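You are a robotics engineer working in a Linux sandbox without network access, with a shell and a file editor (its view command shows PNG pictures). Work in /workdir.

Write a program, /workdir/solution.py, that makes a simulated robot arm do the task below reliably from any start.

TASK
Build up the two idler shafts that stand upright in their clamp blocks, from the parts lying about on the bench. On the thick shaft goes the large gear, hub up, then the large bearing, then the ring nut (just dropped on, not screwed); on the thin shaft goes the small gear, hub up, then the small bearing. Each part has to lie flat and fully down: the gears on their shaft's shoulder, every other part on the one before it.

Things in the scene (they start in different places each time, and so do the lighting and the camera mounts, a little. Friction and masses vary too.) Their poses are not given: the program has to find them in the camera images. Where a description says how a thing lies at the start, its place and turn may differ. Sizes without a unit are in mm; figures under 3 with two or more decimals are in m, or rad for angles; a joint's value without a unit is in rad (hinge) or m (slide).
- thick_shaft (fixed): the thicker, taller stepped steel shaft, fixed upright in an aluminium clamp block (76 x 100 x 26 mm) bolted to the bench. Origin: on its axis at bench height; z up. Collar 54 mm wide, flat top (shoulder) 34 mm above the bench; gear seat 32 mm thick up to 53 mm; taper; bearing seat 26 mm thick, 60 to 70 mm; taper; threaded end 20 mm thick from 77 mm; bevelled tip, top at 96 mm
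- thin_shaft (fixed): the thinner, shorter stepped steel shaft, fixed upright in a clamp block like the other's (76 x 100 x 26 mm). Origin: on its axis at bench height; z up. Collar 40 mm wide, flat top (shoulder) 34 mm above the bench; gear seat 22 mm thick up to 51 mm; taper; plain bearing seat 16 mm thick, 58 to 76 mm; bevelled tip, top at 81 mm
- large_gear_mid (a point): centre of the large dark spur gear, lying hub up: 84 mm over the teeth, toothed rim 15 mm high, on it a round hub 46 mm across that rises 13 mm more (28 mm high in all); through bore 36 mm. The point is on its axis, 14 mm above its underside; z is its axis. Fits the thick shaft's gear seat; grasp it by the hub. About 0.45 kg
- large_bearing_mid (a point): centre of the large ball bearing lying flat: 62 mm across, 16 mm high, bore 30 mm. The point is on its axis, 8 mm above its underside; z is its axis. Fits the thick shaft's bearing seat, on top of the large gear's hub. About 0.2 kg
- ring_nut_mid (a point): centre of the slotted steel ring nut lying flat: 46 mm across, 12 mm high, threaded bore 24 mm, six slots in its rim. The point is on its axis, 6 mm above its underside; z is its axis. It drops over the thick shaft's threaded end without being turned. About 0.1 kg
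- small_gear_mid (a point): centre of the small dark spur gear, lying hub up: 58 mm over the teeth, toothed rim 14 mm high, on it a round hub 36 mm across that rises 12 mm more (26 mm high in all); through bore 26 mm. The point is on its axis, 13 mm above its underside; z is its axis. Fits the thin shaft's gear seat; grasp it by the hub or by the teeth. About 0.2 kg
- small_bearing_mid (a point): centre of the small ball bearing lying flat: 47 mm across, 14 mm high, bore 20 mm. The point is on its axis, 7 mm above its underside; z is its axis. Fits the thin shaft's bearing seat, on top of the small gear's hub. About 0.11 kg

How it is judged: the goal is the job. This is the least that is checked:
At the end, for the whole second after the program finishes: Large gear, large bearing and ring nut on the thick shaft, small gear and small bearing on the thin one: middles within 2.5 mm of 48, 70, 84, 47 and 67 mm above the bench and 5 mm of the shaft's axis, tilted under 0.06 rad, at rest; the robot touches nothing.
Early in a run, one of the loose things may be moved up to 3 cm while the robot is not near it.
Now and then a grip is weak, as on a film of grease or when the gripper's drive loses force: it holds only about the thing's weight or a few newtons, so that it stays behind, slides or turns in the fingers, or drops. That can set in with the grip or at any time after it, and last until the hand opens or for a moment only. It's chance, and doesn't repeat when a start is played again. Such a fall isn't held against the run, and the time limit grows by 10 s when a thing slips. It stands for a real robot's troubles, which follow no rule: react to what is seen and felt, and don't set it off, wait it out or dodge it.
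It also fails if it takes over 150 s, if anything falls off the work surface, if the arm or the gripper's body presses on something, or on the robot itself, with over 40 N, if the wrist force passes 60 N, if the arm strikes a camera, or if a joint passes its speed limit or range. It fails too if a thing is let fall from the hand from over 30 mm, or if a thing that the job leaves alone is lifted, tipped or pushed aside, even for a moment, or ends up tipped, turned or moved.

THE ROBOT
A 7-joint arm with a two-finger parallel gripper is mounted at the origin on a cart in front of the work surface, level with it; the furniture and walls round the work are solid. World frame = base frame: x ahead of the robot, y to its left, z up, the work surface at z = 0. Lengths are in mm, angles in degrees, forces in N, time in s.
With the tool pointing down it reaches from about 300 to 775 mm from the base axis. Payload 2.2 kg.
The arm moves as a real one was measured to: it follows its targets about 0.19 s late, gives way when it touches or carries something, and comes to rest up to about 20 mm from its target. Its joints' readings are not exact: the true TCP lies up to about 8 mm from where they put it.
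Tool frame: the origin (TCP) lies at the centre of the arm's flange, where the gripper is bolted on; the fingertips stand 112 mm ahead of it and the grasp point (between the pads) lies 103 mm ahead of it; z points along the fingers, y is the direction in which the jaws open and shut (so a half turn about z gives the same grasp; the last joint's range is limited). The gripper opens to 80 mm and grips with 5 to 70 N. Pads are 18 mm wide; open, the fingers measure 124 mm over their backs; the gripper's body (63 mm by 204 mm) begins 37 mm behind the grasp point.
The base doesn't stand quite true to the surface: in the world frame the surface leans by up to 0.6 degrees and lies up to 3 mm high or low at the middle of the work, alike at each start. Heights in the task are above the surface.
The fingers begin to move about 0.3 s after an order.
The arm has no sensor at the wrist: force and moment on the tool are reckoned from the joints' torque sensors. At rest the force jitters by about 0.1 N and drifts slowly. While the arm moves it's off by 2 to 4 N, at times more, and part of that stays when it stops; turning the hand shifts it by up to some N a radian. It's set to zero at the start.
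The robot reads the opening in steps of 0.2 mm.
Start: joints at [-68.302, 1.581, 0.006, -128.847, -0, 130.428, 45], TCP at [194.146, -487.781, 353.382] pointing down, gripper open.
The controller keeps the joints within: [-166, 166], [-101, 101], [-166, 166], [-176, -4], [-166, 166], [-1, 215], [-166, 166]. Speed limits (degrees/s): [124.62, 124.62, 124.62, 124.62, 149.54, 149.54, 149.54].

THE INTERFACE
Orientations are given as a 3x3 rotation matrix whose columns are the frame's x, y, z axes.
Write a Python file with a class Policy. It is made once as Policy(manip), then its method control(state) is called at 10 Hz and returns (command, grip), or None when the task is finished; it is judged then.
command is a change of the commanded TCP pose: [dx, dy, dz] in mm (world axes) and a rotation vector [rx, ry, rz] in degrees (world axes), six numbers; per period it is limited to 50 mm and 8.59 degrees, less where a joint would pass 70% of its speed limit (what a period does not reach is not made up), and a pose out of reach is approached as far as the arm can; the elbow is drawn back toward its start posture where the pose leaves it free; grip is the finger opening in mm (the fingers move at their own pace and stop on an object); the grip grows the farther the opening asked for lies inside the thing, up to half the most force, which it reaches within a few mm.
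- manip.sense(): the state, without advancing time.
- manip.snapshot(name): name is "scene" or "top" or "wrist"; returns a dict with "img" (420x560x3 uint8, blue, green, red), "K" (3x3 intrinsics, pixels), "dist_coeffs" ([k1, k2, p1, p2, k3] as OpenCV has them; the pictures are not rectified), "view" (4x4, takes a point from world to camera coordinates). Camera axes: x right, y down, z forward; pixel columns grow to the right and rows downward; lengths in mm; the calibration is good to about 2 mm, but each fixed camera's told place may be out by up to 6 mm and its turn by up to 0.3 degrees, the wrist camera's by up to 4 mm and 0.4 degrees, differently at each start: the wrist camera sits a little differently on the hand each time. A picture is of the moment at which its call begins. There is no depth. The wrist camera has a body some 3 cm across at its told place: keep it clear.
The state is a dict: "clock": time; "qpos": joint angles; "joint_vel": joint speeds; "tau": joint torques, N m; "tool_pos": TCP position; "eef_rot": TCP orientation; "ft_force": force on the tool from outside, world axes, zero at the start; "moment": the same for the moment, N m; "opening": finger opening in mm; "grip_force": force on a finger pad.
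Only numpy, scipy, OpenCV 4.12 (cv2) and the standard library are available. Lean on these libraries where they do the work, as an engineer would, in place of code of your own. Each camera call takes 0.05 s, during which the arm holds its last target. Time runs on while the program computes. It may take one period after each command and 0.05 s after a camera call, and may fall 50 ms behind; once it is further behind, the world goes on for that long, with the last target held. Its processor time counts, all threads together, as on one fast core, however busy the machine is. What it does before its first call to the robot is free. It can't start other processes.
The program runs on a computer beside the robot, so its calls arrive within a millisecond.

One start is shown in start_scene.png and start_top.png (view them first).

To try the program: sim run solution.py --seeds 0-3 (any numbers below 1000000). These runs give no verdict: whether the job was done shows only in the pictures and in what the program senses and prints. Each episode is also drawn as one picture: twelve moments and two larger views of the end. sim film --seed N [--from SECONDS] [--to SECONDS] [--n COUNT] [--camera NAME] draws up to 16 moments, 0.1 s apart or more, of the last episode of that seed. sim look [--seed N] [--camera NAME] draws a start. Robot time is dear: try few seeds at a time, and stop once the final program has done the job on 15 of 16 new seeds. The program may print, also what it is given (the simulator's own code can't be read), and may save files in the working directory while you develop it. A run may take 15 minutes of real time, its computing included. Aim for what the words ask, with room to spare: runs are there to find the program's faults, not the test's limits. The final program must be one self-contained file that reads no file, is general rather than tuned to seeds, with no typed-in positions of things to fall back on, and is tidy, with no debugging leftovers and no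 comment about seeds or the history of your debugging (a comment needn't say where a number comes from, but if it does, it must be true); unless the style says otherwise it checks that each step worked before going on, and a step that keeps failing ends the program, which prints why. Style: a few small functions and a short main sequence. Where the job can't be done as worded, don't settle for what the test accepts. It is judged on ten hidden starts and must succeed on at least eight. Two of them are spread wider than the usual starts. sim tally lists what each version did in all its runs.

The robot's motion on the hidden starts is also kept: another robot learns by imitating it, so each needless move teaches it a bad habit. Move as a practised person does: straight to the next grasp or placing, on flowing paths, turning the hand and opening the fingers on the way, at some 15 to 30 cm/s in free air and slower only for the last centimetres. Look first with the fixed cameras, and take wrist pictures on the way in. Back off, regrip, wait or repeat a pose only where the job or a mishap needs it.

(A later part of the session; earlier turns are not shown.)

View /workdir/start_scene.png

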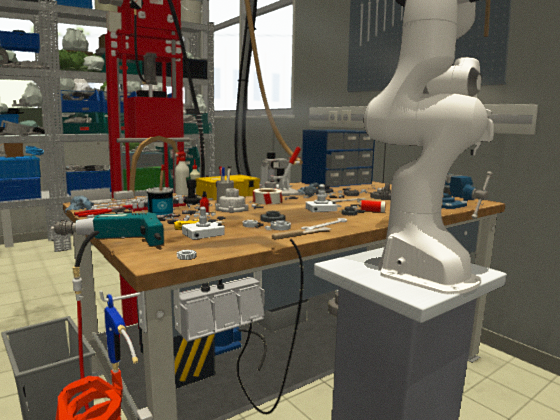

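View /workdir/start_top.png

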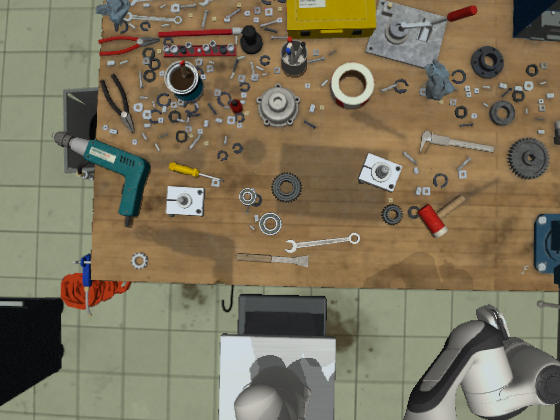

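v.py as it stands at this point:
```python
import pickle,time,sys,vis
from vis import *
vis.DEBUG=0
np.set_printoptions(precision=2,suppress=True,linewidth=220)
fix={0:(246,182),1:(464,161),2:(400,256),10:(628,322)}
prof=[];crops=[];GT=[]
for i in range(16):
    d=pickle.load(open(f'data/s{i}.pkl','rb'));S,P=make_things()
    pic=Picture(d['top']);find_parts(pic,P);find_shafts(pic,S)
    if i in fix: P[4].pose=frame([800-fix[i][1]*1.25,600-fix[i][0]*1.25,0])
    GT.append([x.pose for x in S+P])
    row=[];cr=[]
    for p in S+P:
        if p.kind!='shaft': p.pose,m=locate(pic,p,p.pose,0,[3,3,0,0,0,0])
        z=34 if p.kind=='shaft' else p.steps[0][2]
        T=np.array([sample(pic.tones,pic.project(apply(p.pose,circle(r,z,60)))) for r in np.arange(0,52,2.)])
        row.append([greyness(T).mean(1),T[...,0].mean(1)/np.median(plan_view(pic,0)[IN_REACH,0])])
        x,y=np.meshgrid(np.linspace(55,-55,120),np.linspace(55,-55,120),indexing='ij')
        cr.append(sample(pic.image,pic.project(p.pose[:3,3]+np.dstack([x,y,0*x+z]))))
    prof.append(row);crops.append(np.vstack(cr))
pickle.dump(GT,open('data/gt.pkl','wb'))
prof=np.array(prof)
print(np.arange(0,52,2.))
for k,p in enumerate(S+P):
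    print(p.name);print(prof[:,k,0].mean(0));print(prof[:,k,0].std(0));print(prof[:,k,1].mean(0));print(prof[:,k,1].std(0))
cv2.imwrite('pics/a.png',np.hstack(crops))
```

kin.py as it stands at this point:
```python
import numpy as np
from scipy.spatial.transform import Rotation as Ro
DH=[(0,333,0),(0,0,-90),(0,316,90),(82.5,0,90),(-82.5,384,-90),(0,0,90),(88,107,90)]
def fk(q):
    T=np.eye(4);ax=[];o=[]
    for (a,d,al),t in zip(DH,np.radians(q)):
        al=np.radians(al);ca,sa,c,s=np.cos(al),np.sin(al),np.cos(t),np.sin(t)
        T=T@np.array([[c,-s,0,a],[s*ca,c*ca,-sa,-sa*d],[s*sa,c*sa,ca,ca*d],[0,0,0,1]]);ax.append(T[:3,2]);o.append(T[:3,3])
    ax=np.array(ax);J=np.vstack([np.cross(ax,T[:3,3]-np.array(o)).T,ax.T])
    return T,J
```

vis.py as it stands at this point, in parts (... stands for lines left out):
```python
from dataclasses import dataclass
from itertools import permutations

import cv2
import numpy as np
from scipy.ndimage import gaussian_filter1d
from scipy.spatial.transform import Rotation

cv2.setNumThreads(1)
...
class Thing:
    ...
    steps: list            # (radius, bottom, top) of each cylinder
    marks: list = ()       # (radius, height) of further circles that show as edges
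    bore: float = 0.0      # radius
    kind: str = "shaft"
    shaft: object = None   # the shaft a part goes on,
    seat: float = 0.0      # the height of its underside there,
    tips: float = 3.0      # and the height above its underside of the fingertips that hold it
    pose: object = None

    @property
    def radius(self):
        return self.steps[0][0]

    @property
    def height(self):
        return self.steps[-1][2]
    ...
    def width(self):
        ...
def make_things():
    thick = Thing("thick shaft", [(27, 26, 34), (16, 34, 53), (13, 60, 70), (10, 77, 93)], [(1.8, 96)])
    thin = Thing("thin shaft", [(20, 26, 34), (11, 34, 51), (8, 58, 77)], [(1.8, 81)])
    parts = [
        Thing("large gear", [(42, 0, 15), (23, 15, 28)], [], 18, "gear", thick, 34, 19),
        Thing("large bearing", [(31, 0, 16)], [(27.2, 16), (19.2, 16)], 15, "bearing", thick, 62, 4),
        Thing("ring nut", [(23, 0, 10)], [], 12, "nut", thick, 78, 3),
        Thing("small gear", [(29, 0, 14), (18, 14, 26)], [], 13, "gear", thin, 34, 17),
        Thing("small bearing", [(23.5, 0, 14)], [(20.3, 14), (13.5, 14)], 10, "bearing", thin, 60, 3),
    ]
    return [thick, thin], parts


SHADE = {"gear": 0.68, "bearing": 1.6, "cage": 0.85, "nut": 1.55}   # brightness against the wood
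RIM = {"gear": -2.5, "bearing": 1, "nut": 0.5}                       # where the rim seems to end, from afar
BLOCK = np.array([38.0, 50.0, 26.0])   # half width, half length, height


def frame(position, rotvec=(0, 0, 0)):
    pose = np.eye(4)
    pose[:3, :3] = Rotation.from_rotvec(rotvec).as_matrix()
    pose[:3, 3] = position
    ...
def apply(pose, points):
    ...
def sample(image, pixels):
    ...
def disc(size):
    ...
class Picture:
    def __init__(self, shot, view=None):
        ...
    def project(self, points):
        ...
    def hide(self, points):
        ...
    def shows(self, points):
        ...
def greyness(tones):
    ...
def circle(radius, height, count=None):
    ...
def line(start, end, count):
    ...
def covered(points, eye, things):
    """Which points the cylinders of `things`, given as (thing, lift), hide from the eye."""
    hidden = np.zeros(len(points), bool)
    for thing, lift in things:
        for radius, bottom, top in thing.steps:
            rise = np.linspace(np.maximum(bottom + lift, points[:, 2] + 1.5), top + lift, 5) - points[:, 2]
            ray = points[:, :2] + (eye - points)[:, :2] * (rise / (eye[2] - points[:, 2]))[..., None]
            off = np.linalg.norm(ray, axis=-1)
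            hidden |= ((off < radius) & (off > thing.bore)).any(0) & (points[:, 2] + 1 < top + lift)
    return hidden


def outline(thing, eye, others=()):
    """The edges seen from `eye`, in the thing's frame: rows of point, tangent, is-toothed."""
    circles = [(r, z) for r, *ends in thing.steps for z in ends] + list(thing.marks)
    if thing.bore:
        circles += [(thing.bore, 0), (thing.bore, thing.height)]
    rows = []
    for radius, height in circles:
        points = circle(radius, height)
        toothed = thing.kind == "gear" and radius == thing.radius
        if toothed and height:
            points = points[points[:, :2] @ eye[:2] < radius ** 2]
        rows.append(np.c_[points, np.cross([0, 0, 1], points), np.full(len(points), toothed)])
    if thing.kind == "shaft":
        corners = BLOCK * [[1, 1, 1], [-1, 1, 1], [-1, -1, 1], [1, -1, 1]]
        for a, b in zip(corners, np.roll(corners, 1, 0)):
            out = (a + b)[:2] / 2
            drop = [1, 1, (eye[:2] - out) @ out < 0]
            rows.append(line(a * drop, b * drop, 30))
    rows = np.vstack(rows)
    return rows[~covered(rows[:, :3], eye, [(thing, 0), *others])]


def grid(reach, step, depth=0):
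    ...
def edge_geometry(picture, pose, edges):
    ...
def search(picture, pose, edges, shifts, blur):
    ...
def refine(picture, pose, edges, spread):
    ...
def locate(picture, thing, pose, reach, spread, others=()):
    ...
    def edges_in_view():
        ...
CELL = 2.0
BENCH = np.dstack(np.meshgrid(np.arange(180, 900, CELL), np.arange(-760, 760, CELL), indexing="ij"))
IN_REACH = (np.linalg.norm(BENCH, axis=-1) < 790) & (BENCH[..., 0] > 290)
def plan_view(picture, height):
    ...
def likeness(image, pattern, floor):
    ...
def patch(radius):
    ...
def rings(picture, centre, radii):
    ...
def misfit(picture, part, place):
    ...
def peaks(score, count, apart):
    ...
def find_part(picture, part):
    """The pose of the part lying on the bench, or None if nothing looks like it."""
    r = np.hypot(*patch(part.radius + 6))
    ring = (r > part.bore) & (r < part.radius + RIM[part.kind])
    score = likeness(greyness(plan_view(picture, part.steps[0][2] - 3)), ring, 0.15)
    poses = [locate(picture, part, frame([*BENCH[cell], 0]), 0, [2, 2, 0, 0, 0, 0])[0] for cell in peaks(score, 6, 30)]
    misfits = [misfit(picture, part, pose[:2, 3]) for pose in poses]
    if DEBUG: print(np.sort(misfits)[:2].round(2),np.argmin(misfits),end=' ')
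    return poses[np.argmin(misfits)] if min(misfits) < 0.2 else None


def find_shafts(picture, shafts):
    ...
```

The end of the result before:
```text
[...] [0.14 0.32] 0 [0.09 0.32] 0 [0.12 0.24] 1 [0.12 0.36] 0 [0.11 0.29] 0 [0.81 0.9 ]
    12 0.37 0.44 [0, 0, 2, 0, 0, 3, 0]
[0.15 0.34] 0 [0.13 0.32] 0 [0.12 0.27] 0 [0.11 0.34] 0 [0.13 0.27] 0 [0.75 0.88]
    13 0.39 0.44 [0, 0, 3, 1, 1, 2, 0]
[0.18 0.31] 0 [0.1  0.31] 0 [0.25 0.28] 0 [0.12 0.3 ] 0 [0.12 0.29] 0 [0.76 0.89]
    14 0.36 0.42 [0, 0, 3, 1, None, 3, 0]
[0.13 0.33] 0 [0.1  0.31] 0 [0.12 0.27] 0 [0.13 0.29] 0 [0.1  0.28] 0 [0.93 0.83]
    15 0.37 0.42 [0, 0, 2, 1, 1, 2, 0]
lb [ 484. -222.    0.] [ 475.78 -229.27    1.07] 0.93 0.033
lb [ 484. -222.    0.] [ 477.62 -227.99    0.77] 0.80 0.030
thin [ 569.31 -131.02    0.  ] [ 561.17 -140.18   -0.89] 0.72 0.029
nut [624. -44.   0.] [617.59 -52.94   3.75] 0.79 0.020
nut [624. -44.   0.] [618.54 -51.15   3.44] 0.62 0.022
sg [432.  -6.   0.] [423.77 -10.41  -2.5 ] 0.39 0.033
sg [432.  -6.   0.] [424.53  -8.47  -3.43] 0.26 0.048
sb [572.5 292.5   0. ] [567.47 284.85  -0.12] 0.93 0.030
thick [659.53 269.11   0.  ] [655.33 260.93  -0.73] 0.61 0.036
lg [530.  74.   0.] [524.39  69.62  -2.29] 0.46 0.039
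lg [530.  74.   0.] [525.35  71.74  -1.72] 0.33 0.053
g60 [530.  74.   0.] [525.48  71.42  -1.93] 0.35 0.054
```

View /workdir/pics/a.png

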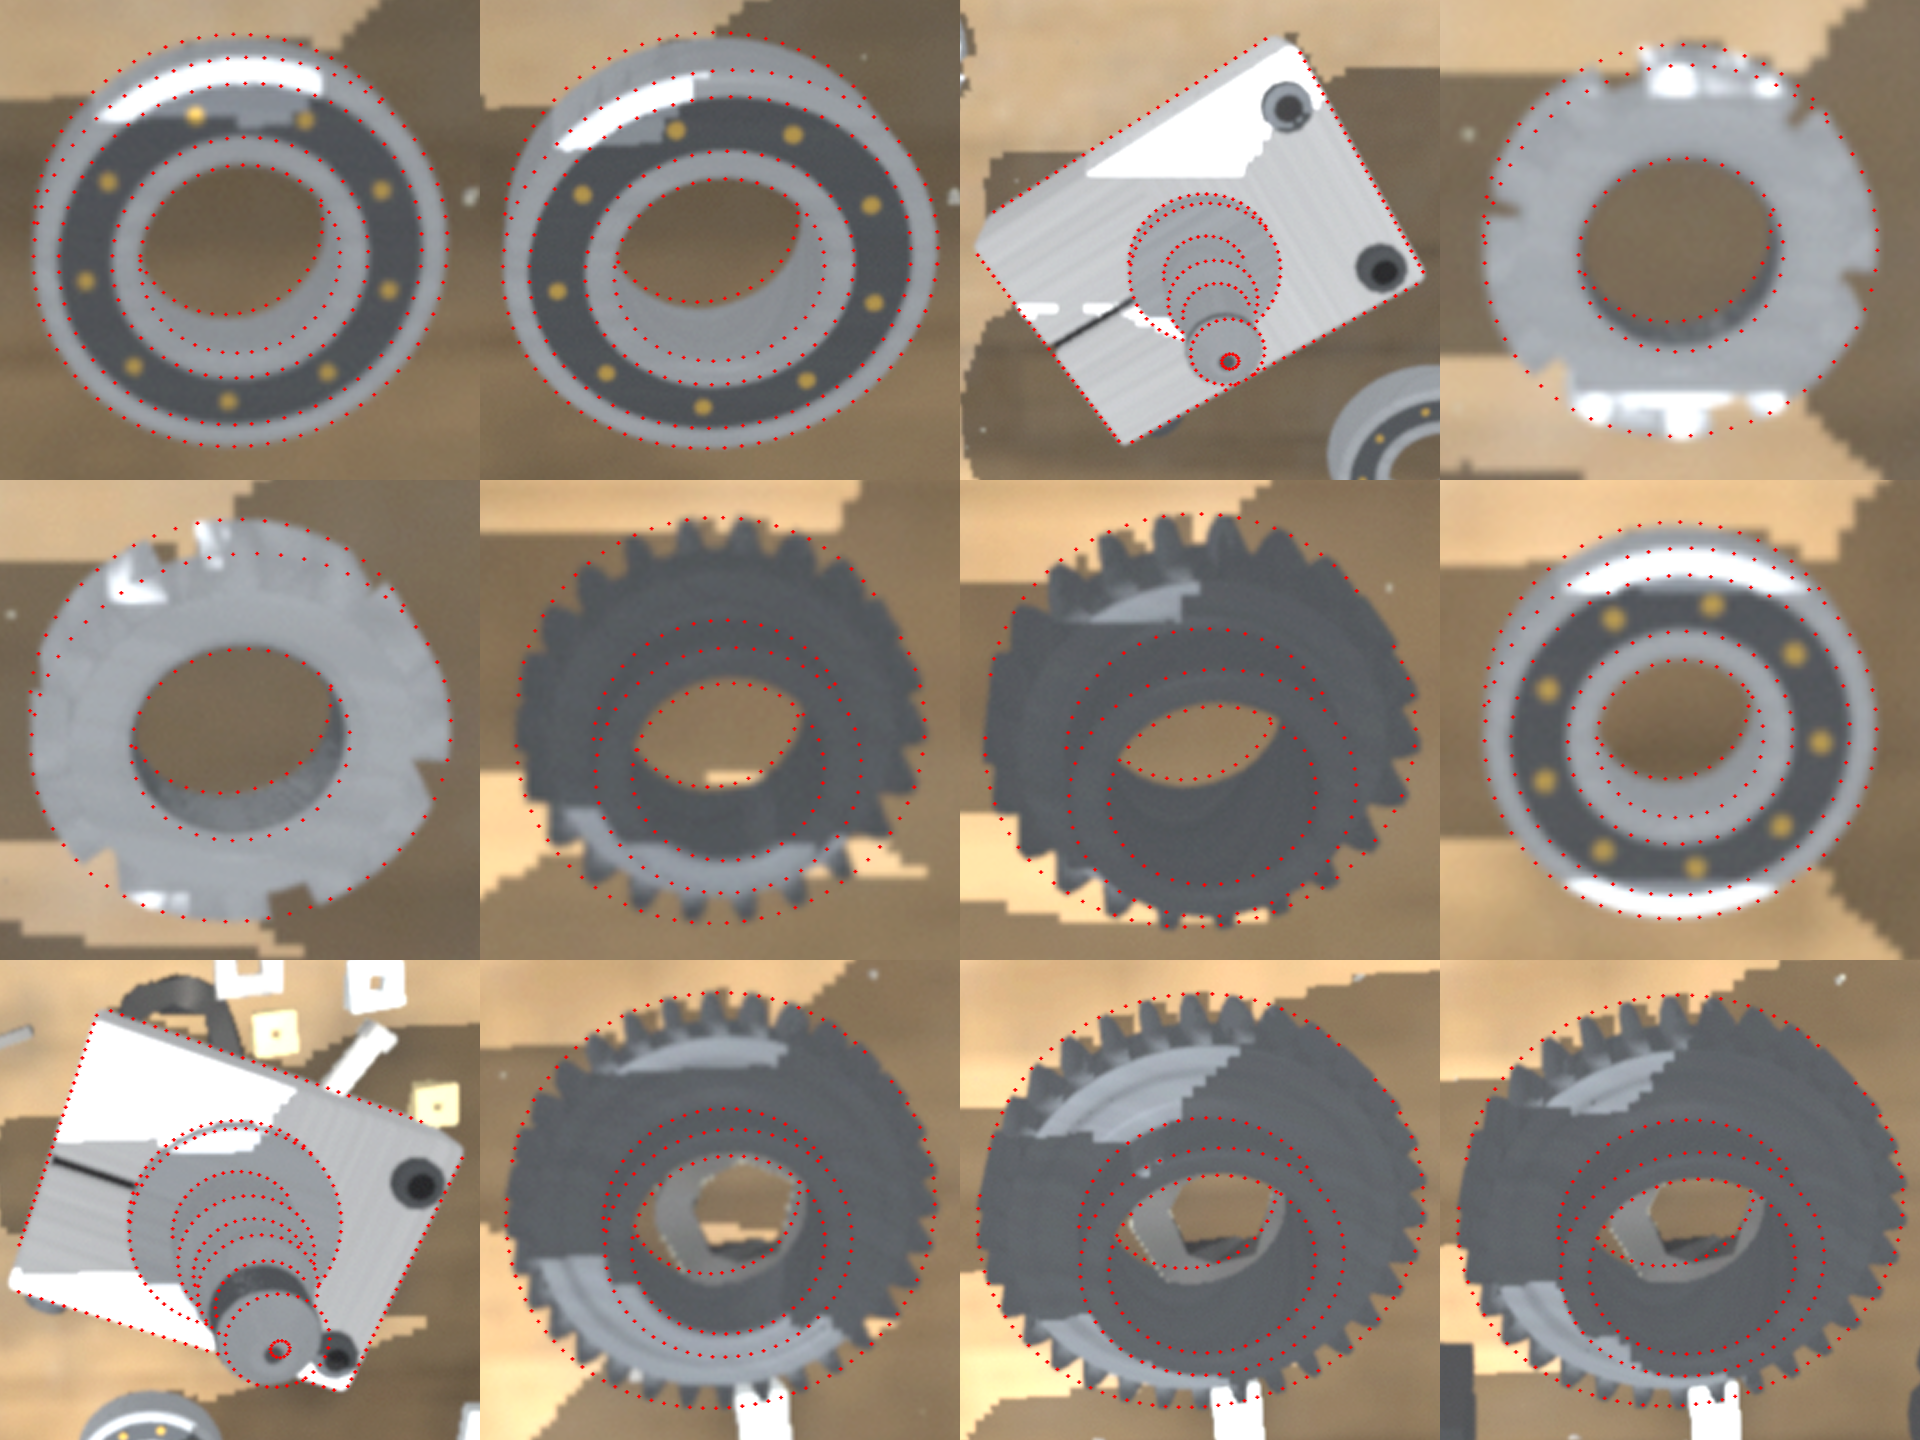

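```bash
cd /workdir; cat > v.py <<'E'
import pickle,time,sys,vis
from vis import *
np.set_printoptions(precision=2,suppress=True,linewidth=190)
log,pics=pickle.load(open('data/ex1.pkl','rb'))
def tool(st):
    T=np.eye(4);T[:3,:3]=st['eef_rot'];T[:3,3]=st['tool_pos'];return T
def pads(opening,yb=7.6,X=8.8,Z=112):
    rows=[]
    for s in(1,-1):
        y=opening/2
        rows+=[line([X,s*(y+.5),Z],[X,s*(y+yb+3),Z],14),line([X,s*(y+yb),Z],[X,s*(y+yb),Z-16],16)]
    return np.vstack(rows)
def fit(st,shot,**k):
    pic=Picture(shot,shot['view']@tool(st));e=pads(st['opening'],**k)
    p=search(pic,np.eye(4),e,grid(6,.75,6),1.5)
    p,m=refine(pic,p,e,np.array([2,2,2,0,0,0.]));return pic,p,m,e
ims=[]
for yb in (7,7.6,8.2):
  print(yb)
  for tag,st,shot in pics[10:]:
    pic,p,m,e=fit(st,shot,yb=yb);print(tag,p[:3,3],m)
R=[]
for i in range(16):
    d=pickle.load(open(f'data/s{i}.pkl','rb'));pic,p,m,e=fit(d['st'],d['wrist']);print(i,p[:3,3],m,d['st']['opening']);R.append(p[:3,3])
    im=cv2.resize(pic.image,None,fx=2,fy=2,interpolation=cv2.INTER_CUBIC)
    for u in pic.project(apply(p,e[:,:3])): cv2.circle(im,tuple(int(v*2+1) for v in u),1,(0,0,255))
    ims.append(im[610:810,250:1120])
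print(np.mean(R,0),np.std(R,0),np.min(R,0),np.max(R,0))
cv2.imwrite('pics/b.png',np.vstack([np.hstack(ims[2*i:2*i+2]) for i in range(6)]))
E
python3 v.py
```

View /workdir/pics/b.png

```text
7
lg [-2.82 -0.68 -3.51] 0.55
g60 [-3.52 -0.9  -2.76] 0.6
g40 [-1.15 -0.55 -5.71] 0.7166666666666667
g20 [-1.17 -0.87 -5.72] 0.7
g0 [-4.49 -0.55 -1.52] 0.6666666666666666
g80 [-2.8  -0.65 -3.56] 0.55
7.6
lg [-0.77  0.73 -6.5 ] 0.6833333333333333
g60 [-0.26  0.53 -6.92] 0.8833333333333333
g40 [ 0.56  0.27 -7.8 ] 0.85
g20 [-5.21 -0.14 -0.7 ] 0.7
g0 [-4.49  0.05 -1.52] 0.6833333333333333
g80 [-0.78  0.74 -6.5 ] 0.7333333333333333
8.2
lg [-1.61  0.99 -5.5 ] 0.6833333333333333
g60 [-1.31  0.85 -5.69] 0.8833333333333333
g40 [-0.85  0.7  -6.07] 0.8666666666666667
g20 [ 0.16  0.34 -7.32] 0.8833333333333333
g0 [-0.71  1.18 -6.16] 0.6166666666666667
g80 [-1.62  1.01 -5.47] 0.7166666666666667
0 [-0.9   0.77 -6.42] 0.6833333333333333 80.585
1 [-0.33 -3.25 -5.49] 0.75 80.585
2 [-2.01 -0.35 -4.45] 0.8 80.585
3 [ 1.39 -0.47 -6.46] 0.85 80.585
4 [ 1.65 -0.58 -2.  ] 0.8333333333333334 80.585
5 [ 3.41  0.15 -3.01] 0.8 80.585
6 [-1.44 -0.55 -4.32] 0.75 80.585
7 [ 1.26 -1.81 -5.87] 0.7833333333333333 80.585
8 [ 0.04 -2.29 -5.72] 0.7333333333333333 80.585
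9 [ 0.92  0.8  -5.97] 0.9166666666666666 80.585
10 [-1.4  -3.   -3.33] 0.7666666666666667 80.585
11 [-2.12  0.13 -3.81] 0.8166666666666667 80.585
12 [ 2.35 -0.91 -7.  ] 0.9166666666666666 80.585
13 [ 0.85  1.07 -6.57] 0.7333333333333333 80.585
14 [-0.68  0.27 -5.49] 0.9166666666666666 80.585
15 [ 1.95 -4.18 -7.14] 0.9166666666666666 80.585
[ 0.31 -0.89 -5.19] [1.6  1.53 1.48] [-2.12 -4.18 -7.14] [ 3.41  1.07 -2.  ]
```

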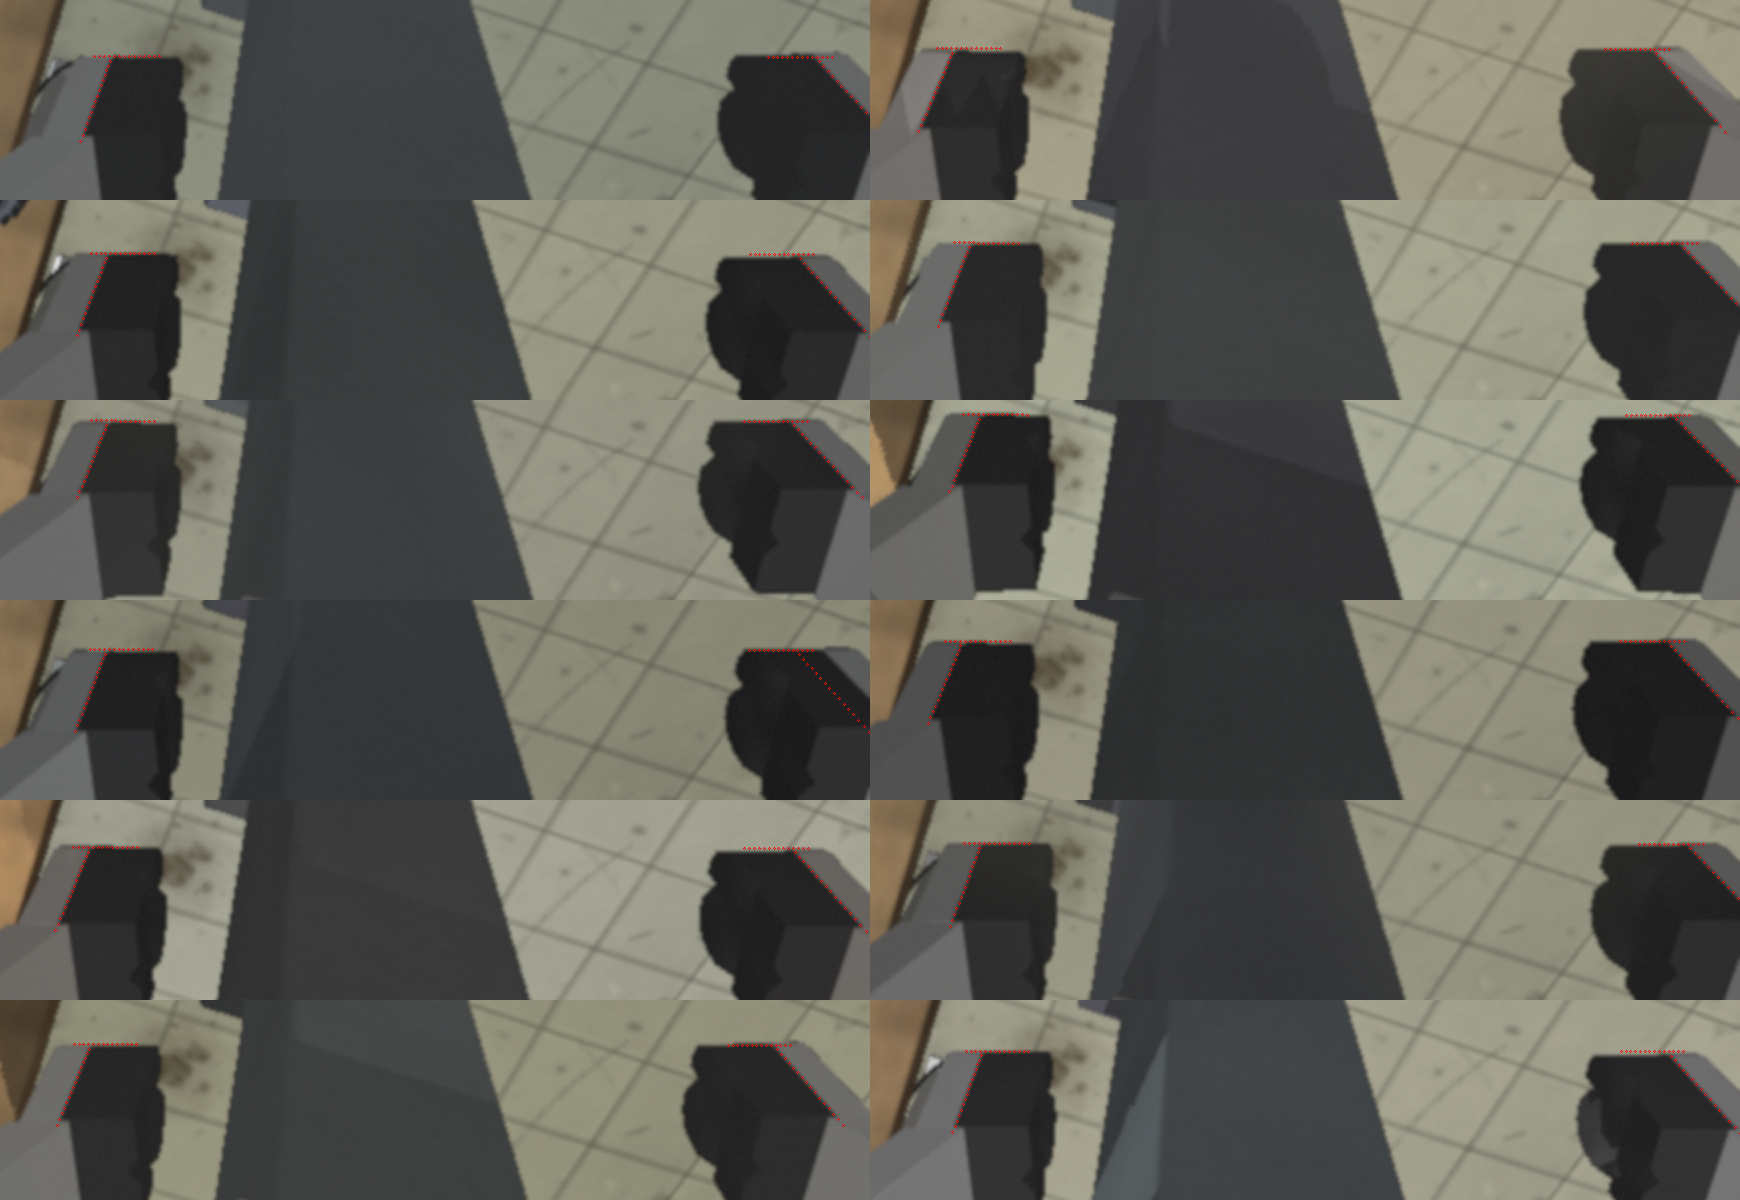

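```bash
cd /workdir; cat > fitdyn.py <<'E'
import pickle,numpy as np
from kin import *
from scipy.optimize import least_squares
np.set_printoptions(precision=3,suppress=True,linewidth=190)
log,pics=pickle.load(open('data/ex1.pkl','rb'))
Rz=Ro.from_euler('z',-45,degrees=True).as_matrix()
T0=fk([-68.302, 1.581, 0.006, -128.847, -0, 130.428, 45])[0]
dp=T0[:3,3]-log[0][1];dR=T0[:3,:3]@Rz@log[0][2].T;R0=log[0][2]
QC=[];Q=[];t=[]
for i,(st,p,R,g) in enumerate(log[:300]):
    p=p+dp;R=R@R0.T@dR@R0
    q=st['qpos'].copy();k=[0,1,3,4,5,6]
    for it in range(4):
        T,J=fk(q);e=np.r_[p-T[:3,3],Ro.from_matrix(R@(T[:3,:3]@Rz).T).as_rotvec()]
        q[k]+=np.degrees(np.linalg.solve(J[:,k],e))
    QC.append(q);Q.append(st['qpos']);t.append(st['clock'])
QC=np.array(QC);Q=np.array(Q);t=np.array(t)
def sim(par,j,ramp):
    m,b,F,c,d=par;h=.005;ts=np.arange(0,t[-1]+h,h)
    tk=np.c_[t[1:]-.1,t[1:]-.1+ramp].ravel();uk=np.c_[QC[:-1,j],QC[1:,j]].ravel()
    u=np.interp(ts-d,tk+np.arange(len(tk))*1e-7,uk);x=Q[0,j];v=0;X=[]
    for ui in u:
        X.append(x);v1=v+h*(ui-x-c)/m;f=h*F/m
        v=(v1-f if v1>f else v1+f if v1<-f else 0)/(1+h*b/m);x+=h*v
    return np.interp(t,ts,X)-Q[:,j]
for j in (0,1,3,5,6):
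  for ramp in (.001,.1):
    r=least_squares(sim,[.015,.17,.8,0,.02],args=(j,ramp),bounds=([.001,.01,0,-3,0],[.1,1,3,3,.2]),diff_step=1e-3,loss='soft_l1',f_scale=.2);print(j+1,ramp,r.x,r.fun.std())
E
python3 fitdyn.py
```

```text
1 0.001 [ 0.032  0.258  0.007 -0.042  0.02 ] 0.42962907042934495
1 0.1 [ 0.001  0.079  0.    -0.059  0.159] 0.4274650338164887
2 0.001 [ 0.031  0.255  1.185 -0.913  0.02 ] 0.4369421222930817
2 0.1 [ 0.013  0.159  1.124 -0.876  0.08 ] 0.3904937637561512
4 0.001 [0.029 0.292 0.707 0.092 0.02 ] 0.5677282072887083
4 0.1 [0.001 0.144 0.713 0.073 0.132] 0.5294594630387814
6 0.001 [ 0.025  0.207  1.458 -0.77   0.02 ] 0.34536142807213244
6 0.1 [ 0.016  0.163  1.392 -0.781  0.026] 0.34759773003963507
7 0.001 [ 0.024  0.144  2.339 -0.541  0.02 ] 0.6415607308652087
7 0.1 [ 0.001  0.122  2.06  -0.615  0.025] 0.6184039545991824
```

```bash
cd /workdir; cat > tune.py <<'E'
import numpy as np
from scipy.optimize import differential_evolution
rng=np.random.default_rng(0);N=60
m=rng.uniform(.01,.025,N);b=rng.uniform(.15,.22,N);F=rng.uniform(.75,1.3,N);c=rng.uniform(-.6,.6,N);d=rng.integers(1,7,N)
big=rng.choice([0,2,10,30],N)*rng.choice([-1,1],N);small=rng.normal(0,.25,N);slow=rng.choice([0,1,4],N)*rng.choice([-1,1],N)
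dts=[.1]*12+[.15]*6+[.1]*20
def ss(u):u=np.clip(u,0,1);return u*u*(3-2*u)
def ref(t): return big*ss(t/1.6)+small*ss((t-1.5)/.3)+slow*ss((t-1.8)/1.0)
def run(par,show=False):
    tau,mu,al,clip,D,eps,T2,kp,ff=par;x=np.zeros(N);v=0*x;u=F*rng0+c;bias=c*.5;t=0;hist=[u]*8;r=ref(0);vp=v;dtp=.1;E=[];Uj=0;ar=np.arange(N);fr=0*x
    for dt in dts:
        p=r-x-tau*v-mu*(v-vp)/dtp;vp=v;dtp=dt
        bias=bias+al*np.clip(p,-clip,clip)
        t+=dt;rn=ref(t);un=rn+bias+D*np.tanh((p+T2*(rn-r))/eps)+kp*p;r=rn;Uj+=np.mean(abs(un-u))
        for i in range(int(round(dt*100))):
            k=np.clip((i+1-(dt*100-10))/10,0,1);hist=hist[1:]+[u+(un-u)*k];ui=np.array(hist)[-1-d,ar]
            v1=v+.01*(ui-x-c)/m;f=.01*F/m;v=np.sign(v1)*np.maximum(abs(v1)-f,0)/(1+.01*b/m);x=x+.01*v
        u=un;E.append(x-ref(t-.22))
    E=np.abs(E)
    if show: print(np.round(np.percentile(E[14:],[50,90],axis=1),2),Uj)
    return np.mean(np.minimum(E[17:],1)**1.5)+.3*np.mean(E[-7:]**1.5)+.0015*(Uj-12)
rng0=rng.uniform(-1,1,N)
np.set_printoptions(precision=3,suppress=True,linewidth=200)
r=differential_evolution(run,[(.1,.35),(0,.04),(0,1),(.05,1),(0,1.2),(.02,.4),(0,2),(0,1.5),(0,1)],maxiter=14,popsize=8,seed=1,polish=False)
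print(r.x,r.fun);run(r.x,1)
for p in([.22,.02,.5,.3,.7,.1,1,0,0],[.22,.02,.8,.5,0,.1,1,0,0]): print(run(p,1))
E
time python3 tune.py
```

```text
[0.194 0.007 0.597 0.792 0.842 0.061 1.649 0.38  0.708] 0.049112235147535176
[[0.03 0.05 0.09 0.08 0.09 0.11 0.14 0.14 0.12 0.08 0.05 0.07 0.13 0.07 0.04 0.03 0.02 0.02 0.02 0.02 0.02 0.02 0.02 0.02]
 [0.19 0.31 0.32 0.27 0.26 0.28 0.3  0.27 0.24 0.18 0.11 0.19 0.27 0.16 0.1  0.05 0.04 0.04 0.04 0.04 0.04 0.04 0.04 0.04]] 24.895882848725787
[[0.13 0.11 0.13 0.12 0.12 0.17 0.15 0.13 0.13 0.1  0.13 0.19 0.2  0.1  0.09 0.06 0.04 0.03 0.03 0.02 0.02 0.02 0.02 0.02]
 [0.52 0.36 0.29 0.24 0.35 0.55 0.61 0.5  0.44 0.41 0.41 0.42 0.36 0.28 0.2  0.16 0.13 0.12 0.1  0.09 0.07 0.07 0.07 0.06]] 24.269720361335278
0.08516455433157218
[[0.11 0.06 0.17 0.15 0.18 0.26 0.27 0.21 0.17 0.18 0.15 0.12 0.11 0.06 0.03 0.03 0.04 0.04 0.04 0.04 0.04 0.04 0.04 0.04]
 [0.53 0.24 0.44 0.41 0.43 0.71 1.   0.92 0.63 0.58 0.46 0.4  0.27 0.17 0.12 0.08 0.11 0.1  0.1  0.1  0.09 0.09 0.09 0.09]] 16.924056034442838
0.09486995510770888

real	0m15.764s
user	0m16.274s
sys	0m0.036s
```

```bash
cd /workdir; python3 - <<'E'
s=open('vis.py').read()
s=s.replace("DEBUG=1\n","")
s=''.join(l for l in s.splitlines(True) if 'if DEBUG' not in l)
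s=s.replace("from itertools import permutations\n","from itertools import permutations\n")
s=s.replace('''    poses = [locate(picture, part, frame([*BENCH[cell], 0]), 0, [2, 2, 0, 0, 0, 0])[0] for cell in peaks(score, 6, 30)]
    misfits = [misfit(picture, part, pose[:2, 3]) for pose in poses]
    return poses[np.argmin(misfits)] if min(misfits) < 0.2 else None''','''    places = [BENCH[cell] for cell in peaks(score, 5, 30)]
    misfits = [misfit(picture, part, place) for place in places]
    return frame([*places[np.argmin(misfits)], 0]) if min(misfits) < 0.24 else None''')
s=s.replace("circles = [(r, z) for r, *ends in thing.steps for z in ends] + list(thing.marks)","circles = [(r, z or 0.8) for r, *ends in thing.steps for z in ends] + list(thing.marks)")
s=s.replace("[(thing.bore, 0), (thing.bore","[(thing.bore, 1.5), (thing.bore")
s=s.replace("if toothed and height:","if toothed and height > 1:")
s=s.replace("[(23, 0, 10)]","[(23, 0, 12)]")
open('vis.py','w').write(s)
E
cat > act.py <<'E'


def clutter(picture):
    """Where the plan view shows something other than bare wood."""
    plan = plan_view(picture, 10)
    light = np.log(plan[..., 0] + 10)
    coloured = (greyness(plan) > 0.4) | (plan[..., 1] > plan[..., 0])
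    return coloured | (abs(light - cv2.medianBlur((40 * light).astype(np.uint8), 25) / 40) > 0.2)


def room(mask):
    return CELL * cv2.distanceTransform((~mask).astype(np.uint8), cv2.DIST_L2, 3)


def near(place, radius):
    return ((BENCH - place[:2]) ** 2).sum(-1) < radius ** 2


def slab(x0, x1, y0, y1):
    return np.stack(np.meshgrid(np.linspace(x0, x1, 9), np.linspace(y0, y1, 15)), -1).reshape(-1, 2)


def grasp_yaw(busy, part, shafts, wanted):
    """The turn of the hand nearest to `wanted` that keeps fingers, body and camera clear."""
    place = part.pose[:2, 3]
    busy = busy & ~near(place, part.radius + 6)
    _, labels, stats, _ = cv2.connectedComponentsWithStats(busy.astype(np.uint8))
    low = busy & (CELL * stats[:, 2:4].max(1) > 42)[labels]
    tall = cv2.morphologyEx(busy.astype(np.uint8), cv2.MORPH_OPEN, disc(36 / CELL)) > 0
    for shaft in shafts:
        tall = tall & ~near(shaft.pose[:2, 3], 70) | near(shaft.pose[:2, 3], 20 if shaft.load else 16)
    gap = jaw_gap(part) / 2
    fingers = np.vstack([slab(-11, 11, gap, gap + 20), slab(-11, 11, -gap, -gap - 20)])
    body = np.vstack([slab(-32, 32, -102, 102), slab(32, 95, -40, 0)])
    yaws = np.arctan2(place[1], place[0]) + np.radians(np.arange(-100, 101, 5))
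    worth = -10 * abs(yaws - wanted)
    for mask, shape, weight in ((low, fingers, 4), (tall, body, 4), (busy, fingers, 0.3)):
        spots = place + np.array([shape @ pointing_down(yaw)[:2, :2].T for yaw in yaws])
        clear = sample(room(mask), ((spots - BENCH[0, 0]) / CELL)[..., ::-1])
        worth += weight * (np.minimum(clear.min(1), 14) - 30 * (clear < 1).mean(1))
    return yaws[worth.argmax()]


# ---------------------------------------------------------------- the arm

TIPS = 112.0      # from the flange to the fingertips
CRUISE = 135.0    # fingertip height at which a carried part clears the shafts
LAG = 0.19
LINKS = [(0, 333, 0), (0, 0, -90), (0, 316, 90), (82.5, 0, 90), (-82.5, 384, -90), (0, 0, 90), (88, 107, 90)]
STICTION = np.radians([0.25, 0.7, 0.25, 0.65, 0.7, 0.9, 0.9])   # somewhat under each joint's dead band


class Failure(Exception):
    """The job can't go on."""


class Mishap(Exception):
    """This try at a part has gone wrong."""


def pointing_down(yaw):
    c, s = np.cos(yaw), np.sin(yaw)
    return np.array([[c, s, 0], [s, -c, 0], [0, 0, -1]])


def joint_frames(angles):
    pose, frames = np.eye(4), []
    for (a, d, twist), angle in zip(LINKS, np.radians(angles)):
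        pose = pose @ frame([a, 0, 0], [np.radians(twist), 0, 0]) @ frame([0, 0, d], [0, 0, angle])
        frames.append(pose)
    return np.array(frames)


def capped(vector, size):
    return vector * min(1, size / max(np.linalg.norm(vector), 1e-9))


def closing_speed(offset, limit, braking):
    distance = np.linalg.norm(offset)
    return capped(offset / 0.16, min(limit, np.sqrt(2 * braking * distance + (0.1 * braking) ** 2) - 0.1 * braking + 15))


class Arm:
    """Leads the fingertips along a smooth path, making up for the joints' friction and sag."""

    def __init__(self, manip):
        self.manip = manip
        self.sense()
        self.sent = self.tool.copy()
        self.path, self.velocity = self.tips, np.zeros(3)
        self.yaw, self.yaw_rate = np.arctan2(self.tool[1, 0], self.tool[0, 0]), 0.0
        self.sag, self.last_speeds, self.last_clock = np.zeros(7), np.zeros(7), self.clock - 0.1
        self.grip = 80.0
        self.camera_shift = np.eye(4)

    def sense(self):
        self.state = self.manip.sense()
        self.clock, self.opening = self.state["clock"], self.state["opening"]
        self.tool = frame(self.state["tool_pos"])
        self.tool[:3, :3] = self.state["eef_rot"]
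        self.tips = apply(self.tool, np.array([0, 0, TIPS]))
        self.joints = joint_frames(self.state["qpos"])

    def step(self, goal, yaw=None, speed=280.0, climb=250.0):
        """One control period toward `goal`."""
        self.sense()
        period = self.clock - self.last_clock
        dt = np.clip(period, 0.1, 0.15)
        axes = self.joints[:, :3, 2]
        jacobian = np.vstack([np.cross(axes, self.tips - self.joints[:, :3, 3]).T, axes.T])
        inverse = np.linalg.pinv(jacobian)
        speeds = np.radians(self.state["joint_vel"])
        turn = Rotation.from_matrix(pointing_down(self.yaw) @ self.tool[:3, :3].T).as_rotvec()
        under_way = LAG * speeds + 0.007 * (speeds - self.last_speeds) / period
        error = inverse @ (np.r_[self.path - self.tips, turn] - jacobian @ under_way)
        self.last_speeds, self.last_clock = speeds, self.clock

        offset = goal - self.path
        wanted = np.r_[closing_speed(offset[:2], speed, 450), closing_speed(offset[2:], climb, 500)]
        self.velocity += capped(capped(wanted, 290) - self.velocity, 900 * dt)
        self.velocity /= max(1, abs(inverse[:, :3] @ self.velocity).max() / np.radians(50))
        wanted_rate = 0 if yaw is None else np.clip((yaw - self.yaw) / 0.25, -0.9, 0.9)
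        self.yaw_rate += np.clip(wanted_rate - self.yaw_rate, -4 * dt, 4 * dt)
        self.path, self.yaw = self.path + self.velocity * dt, self.yaw + self.yaw_rate * dt

        self.sag += 0.5 * np.clip(error, -0.01, 0.01)
        ahead = error + 1.5 * dt * inverse @ np.r_[self.velocity, 0, 0, self.yaw_rate]
        extra = jacobian @ (self.sag + 0.3 * error + STICTION * np.tanh(ahead / 0.0014))
        rotation = Rotation.from_rotvec(extra[3:]).as_matrix() @ pointing_down(self.yaw)
        shift = capped(self.path + extra[:3] - TIPS * rotation[:, 2] - self.sent[:3, 3], 49)
        spin = capped(Rotation.from_matrix(rotation @ self.sent[:3, :3].T).as_rotvec(), 0.148)
        self.sent[:3, 3] += shift
        self.sent[:3, :3] = Rotation.from_rotvec(spin).as_matrix() @ self.sent[:3, :3]
        yield np.r_[shift, np.degrees(spin)], self.grip
        self.sense()

    def wrist_picture(self):
        """A picture without the fingers, and the tool's pose at that moment."""
        self.sense()
        shot = self.manip.snapshot("wrist")
        picture = Picture(shot, shot["view"] @ self.tool @ self.camera_shift @ np.linalg.inv(self.tool))
        for side in (1, -1):
            corners = [(x, side * (self.opening / 2 + y), z) for x in (-11, 11) for y, z in ((-1, 111), (16, 111), (24, 92), (45, 66), (-1, 66))]
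            picture.hide(apply(self.tool, np.array(corners)))
        return picture

    def top_picture(self):
        """A picture from above, without the arm."""
        self.sense()
        picture = Picture(self.manip.snapshot("top"))
        spine = [*self.joints[[0, 2, 3, 4, 6], :3, 3], self.tips]
        for a, b in zip(spine, spine[1:]):
            picture.hide(np.vstack([a + circle(85, 0, 12), b + circle(85, 0, 12)]))
        picture.hide(apply(self.tool, np.array([(x, y, z) for x in (-45, 105) for y in (-115, 115) for z in (0, TIPS)])))
        return picture

    def calibrate_camera(self):
        """Find how the wrist camera sits from where it sees the edges of the finger pads."""
        shot = self.manip.snapshot("wrist")
        picture = Picture(shot, shot["view"] @ self.tool)
        inner, outer = self.opening / 2, self.opening / 2 + 8.5
        edges = np.vstack([line((8, s * a, 108.3), (8, s * b, z), 15) for s in (1, -1)
                           for a, b, z in ((inner + 1, outer + 2, 108.3), (outer, outer, 94))])
        shift = search(picture, np.eye(4), edges, grid(5.25, 0.75, 5.25), 1.5)
        centre = frame([0, 0, 105])
        edges[:, :3] -= centre[:3, 3]
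        pose, match = refine(picture, shift @ centre, edges, np.array([2, 2, 2, 0.003, 0.003, 0.003]))
        if match < 0.5:
            raise Failure("the wrist camera doesn't show the fingers where they should be")
        self.camera_shift = pose @ np.linalg.inv(centre)


# ---------------------------------------------------------------- the job

def jaw_gap(part):
    return min(part.width + 18, 80)


def look_at_part(arm, part, reach):
    pose, match = locate(arm.wrist_picture(), part, part.pose, reach, [4, 4, 3, 0, 0, 0])
    note("part", part.name, pose[:3, 3], match)
    if match > MATCH[part.kind]:
        part.pose = pose
    return match > MATCH[part.kind]


def look_at_shaft(picture, shaft, reach):
    stack = [(part, part.seat) for part in shaft.load]
    pose, match = locate(picture, shaft, shaft.pose, reach, [3, 3, 2, 0.004, 0.004, 0.02], stack)
    note("shaft", shaft.name, pose[:3, 3], apply(pose, np.array([0, 0, 90])), match)
    if match > MATCH["shaft"]:
        shaft.pose = pose
    return match > MATCH["shaft"]


def fly(arm, goal, yaw, floor):
    """One period of a flight: up to cruising height, across, and down a funnel to `goal`."""
    away = np.linalg.norm((goal - arm.path)[:2])
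    height = max(goal[2], min(CRUISE, goal[2] + np.interp(away, [1.5, 5, 12, 100], [0, 30, 55, 160])), floor)
    freedom = 1.0 if away < 40 and not floor else np.clip((arm.path[2] - 85) / 40, 0, 1)
    climb = 250 if height > arm.path[2] else 30 + 3.5 * max(arm.path[2] - goal[2], 0)
    yield from arm.step(np.r_[goal[:2], height], yaw if freedom else None, 280 * freedom, min(climb, 250))


def pick(arm, part, yaw):
    arm.grip = jaw_gap(part)
    seen, looked = 0, 0.0
    while True:
        goal = part.pose[:3, 3] + [0, 0, part.tips]
        miss = goal - arm.tips
        if np.linalg.norm(miss[:2]) < 2 and abs(miss[2]) < 4:
            break
        if np.linalg.norm(miss[:2]) < 110 and -miss[2] > 20 and arm.clock > looked + 0.2:
            looked = arm.clock
            seen += look_at_part(arm, part, 6 if seen else 42)
        yield from fly(arm, goal, yaw, 0 if seen else 110)
    arm.grip = part.width - 12
    start = arm.clock
    while arm.state["grip_force"] < 20 and arm.clock < start + 1.0:
        yield from arm.step(goal)
    held = np.linalg.inv(arm.tool) @ part.pose
    held[1, 3] = 0
    note("grasp", goal - arm.tips, arm.opening, held[:3, 3])
    return held


def look_in_hand(arm, picture, part, held):
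    pose, match = locate(picture, part, arm.tool @ held, 4, [2, 2, 1, 0, 0, 0])
    for radius, bottom, top in part.steps:
        picture.hide(apply(pose, np.vstack([circle(radius + 1.5, bottom - 1, 24), circle(radius + 1.5, top, 24)])))
    found = np.linalg.inv(arm.tool) @ pose
    note("held", found[:3, 3], match)
    return found if match > MATCH[part.kind] else held


def carry(arm, part, held, yaw):
    shaft, looked, seen = part.shaft, arm.clock + 0.3, 0
    while True:
        tip = apply(shaft.pose, np.array([0, 0, shaft.top]))
        hang = pointing_down(arm.yaw) @ (held[:3, 3] - [0, 0, TIPS])
        goal = tip - hang + [0, 0, 6]
        miss = tip - apply(arm.tool, held[:3, 3])
        if seen and np.linalg.norm(miss[:2]) < 1.0 + (part.bore - shaft.steps[-1][0] - 2) / 3 and miss[2] > -14:
            return held
        if arm.clock > looked + (0.2 if 8 < np.linalg.norm(miss[:2]) < 140 else 0.6):
            looked = arm.clock
            picture = arm.wrist_picture()
            held = look_in_hand(arm, picture, part, held)
            if np.linalg.norm(miss[:2]) < 140:
                seen += look_at_shaft(picture, shaft, 4 if seen else 16)
        yield from fly(arm, goal, yaw, 0)


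def lower(arm, part, held):
    shaft = part.shaft
    rest, give = arm.state["ft_force"], np.zeros(2)
    while True:
        height = apply(np.linalg.inv(shaft.pose) @ arm.tool, held[:3, 3])[2]
        force = arm.state["ft_force"] - rest
        note("lower", height - part.seat, force, apply(np.linalg.inv(shaft.pose) @ arm.tool, held[:3, 3])[:2], give)
        if force[2] > 9 or height < part.seat + 0.8:
            return height
        give += 0.25 * (force[:2] - capped(force[:2], 3))
        axis = apply(shaft.pose, np.array([0, 0, height]))
        goal = np.r_[axis[:2] + give, shaft.pose[2, 3] + part.seat - 1] - pointing_down(arm.yaw) @ (held[:3, 3] - [0, 0, TIPS])
        yield from arm.step(goal, climb=40 if height > shaft.top - 6 else 60)


def release(arm, part):
    arm.grip = jaw_gap(part)
    here = arm.tips
    arm.path, arm.velocity = here.copy(), np.zeros(3)
    while arm.opening < part.width + 4:
        yield from arm.step(here)
    while arm.tips[2] < here[2] + 22:
        yield from arm.step(np.r_[here[:2], CRUISE + 10])


def check_seated(arm, part):
    shaft, picture = part.shaft, arm.wrist_picture()
    shaft.load.append(part)
    look_at_shaft(picture, shaft, 4)
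    pose, match = locate(picture, part, shaft.pose @ frame([0, 0, part.seat]), 4, [2, 2, 3, 0, 0, 0], [(shaft, -part.seat)])
    note("seated", (np.linalg.inv(shaft.pose) @ pose)[:3, 3] - [0, 0, part.seat], match)


def best_order(parts, start):
    """The shortest way round that keeps each shaft's parts in their order."""
    def length(order):
        stops = [start] + [thing.pose[:3, 3] for part in order for thing in (part, part.shaft)]
        return np.linalg.norm(np.diff(stops, axis=0), axis=1).sum()

    return min((order for order in permutations(parts) if not any(
        a.shaft is b.shaft and a.seat > b.seat for a, b in combinations(order, 2))), key=length)


def build(manip):
    arm = Arm(manip)
    shafts, parts = make_things()
    arm.calibrate_camera()
    picture = arm.top_picture()
    find_shafts(picture, shafts)
    for part in parts:
        part.pose = find_part(picture, part)
    busy = clutter(picture)
    for part in best_order(parts, arm.tips):
        yaw = grasp_yaw(busy, part, shafts, arm.yaw)
        note("go", part.name, part.pose[:3, 3], np.degrees(yaw))
        held = yield from pick(arm, part, yaw)
        busy &= ~near(part.pose[:2, 3], part.radius + 8)
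        bearing = np.arctan2(*part.shaft.pose[1::-1, 3])
        held = yield from carry(arm, part, held, np.clip(yaw, bearing - 1.6, bearing + 1.6))
        yield from lower(arm, part, held)
        yield from release(arm, part)
        check_seated(arm, part)
    for _ in range(6):
        yield from arm.step(np.r_[arm.path[:2], CRUISE + 10])


class Policy:
    def __init__(self, manip):
        self.job = build(manip)

    def control(self, state):
        try:
            return next(self.job, None)
        except Failure as failure:
            print("Stopped:", failure)
            return None
E
python3 - <<'E'
s=open('vis.py').read()
s=s.replace("import dataclass","import dataclass, field").replace("import permutations","import combinations, permutations")
s=s.replace("    pose: object = None\n","    pose: object = None\n    load: list = field(default_factory=list)   # the parts that sit on a shaft\n")
s=s.replace('''    @property
    def width''','''    @property
    def top(self):
        return self.marks[-1][1]

    @property
    def width''')
s=s.replace("BLOCK = np",'MATCH = {"gear": 0.2, "bearing": 0.4, "nut": 0.35, "shaft": 0.35}\nBLOCK = np',1)
s=s.replace("    hidden = np.zeros(len(points), bool)\n","    hidden = np.zeros(len(points), bool)\n")
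open('vis.py','w').write(s)
E
cat > devtail.py <<'E'

import pickle as _pk, time as _tm
_D=dict(log=[],pics=[],notes=[]);_M=[None]
def note(*a):
    np.set_printoptions(precision=1,suppress=True,linewidth=200)
    _D['notes'].append('%.2f '%_M[0].sense()['clock']+' '.join('%.2f'%x if isinstance(x,float) else str(x) for x in a))
class _Rec:
    def __init__(s,m): s.m=m
    def sense(s): return s.m.sense()
    def snapshot(s,n):
        st=s.m.sense();r=s.m.snapshot(n);_D['pics'].append((n,st,r))
        if n=='top' and 'id' not in _D: _D['id']=int(abs(r['view'][0,3]*1000)+abs(r['view'][1,3]*1000))
        return r
_P=Policy;_A=Arm.__init__
def _ai(s,m): _A(s,m);_M.append(s)
Arm.__init__=_ai
class Policy(_P):
    def __init__(s,m): _M[0]=m;_P.__init__(s,_Rec(m))
    def control(s,st):
        try: r=_P.control(s,st)
        except Exception:
            import traceback;print(traceback.format_exc());r=None
        a=_M[1];_D['log'].append((st,a.path.copy(),a.yaw,a.sag.copy(),r))
        if r is None or st['clock']>_LIMIT:
            _pk.dump(_D,open('data/r%d.pkl'%_D['id'],'wb'));print('id',_D['id']);return None
        return r
_LIMIT=100
E
cat vis.py act.py devtail.py > dev.py; sim run dev.py --seeds 0
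cat > notes.py <<'E'
import pickle,sys,re
D=pickle.load(open(f'data/r{sys.argv[1]}.pkl','rb'))
for n in D['notes']:
    if len(sys.argv)<3 or re.search(sys.argv[2],n): print(n)
E
python3 notes.py 535341
```

```text
seed 0: stopped at 100.12 s: the program stopped with an error, or used up its computing time (100.12 s, 0.42 s of it while the program computed)
  peaks (forces smoothed over 0.04 s; joint_speed as a share of its limit): {'wrist_N': 14.13, 'joint_speed': 0.4}
  printed:
    Traceback (most recent call last):
      File "/workdir/dev.py", line 667, in control
        _pk.dump(_D,open('data/r%d.pkl'%_D['id'],'wb'));print('id',_D['id']);return None
        ~~~~~~~~^^^^^^^^^^^^^^^^^^^^^^^^^^^^^^^^^^^^^^^
    OSError: [Errno 27] File too large
seed 0 drawn, picture: /workdir/pics/film_18_0.png
1 run
Traceback (most recent call last):
  File "/workdir/notes.py", line 2, in <module>
    D=pickle.load(open(f'data/r{sys.argv[1]}.pkl','rb'))
_pickle.UnpicklingError: pickle data was truncated
```

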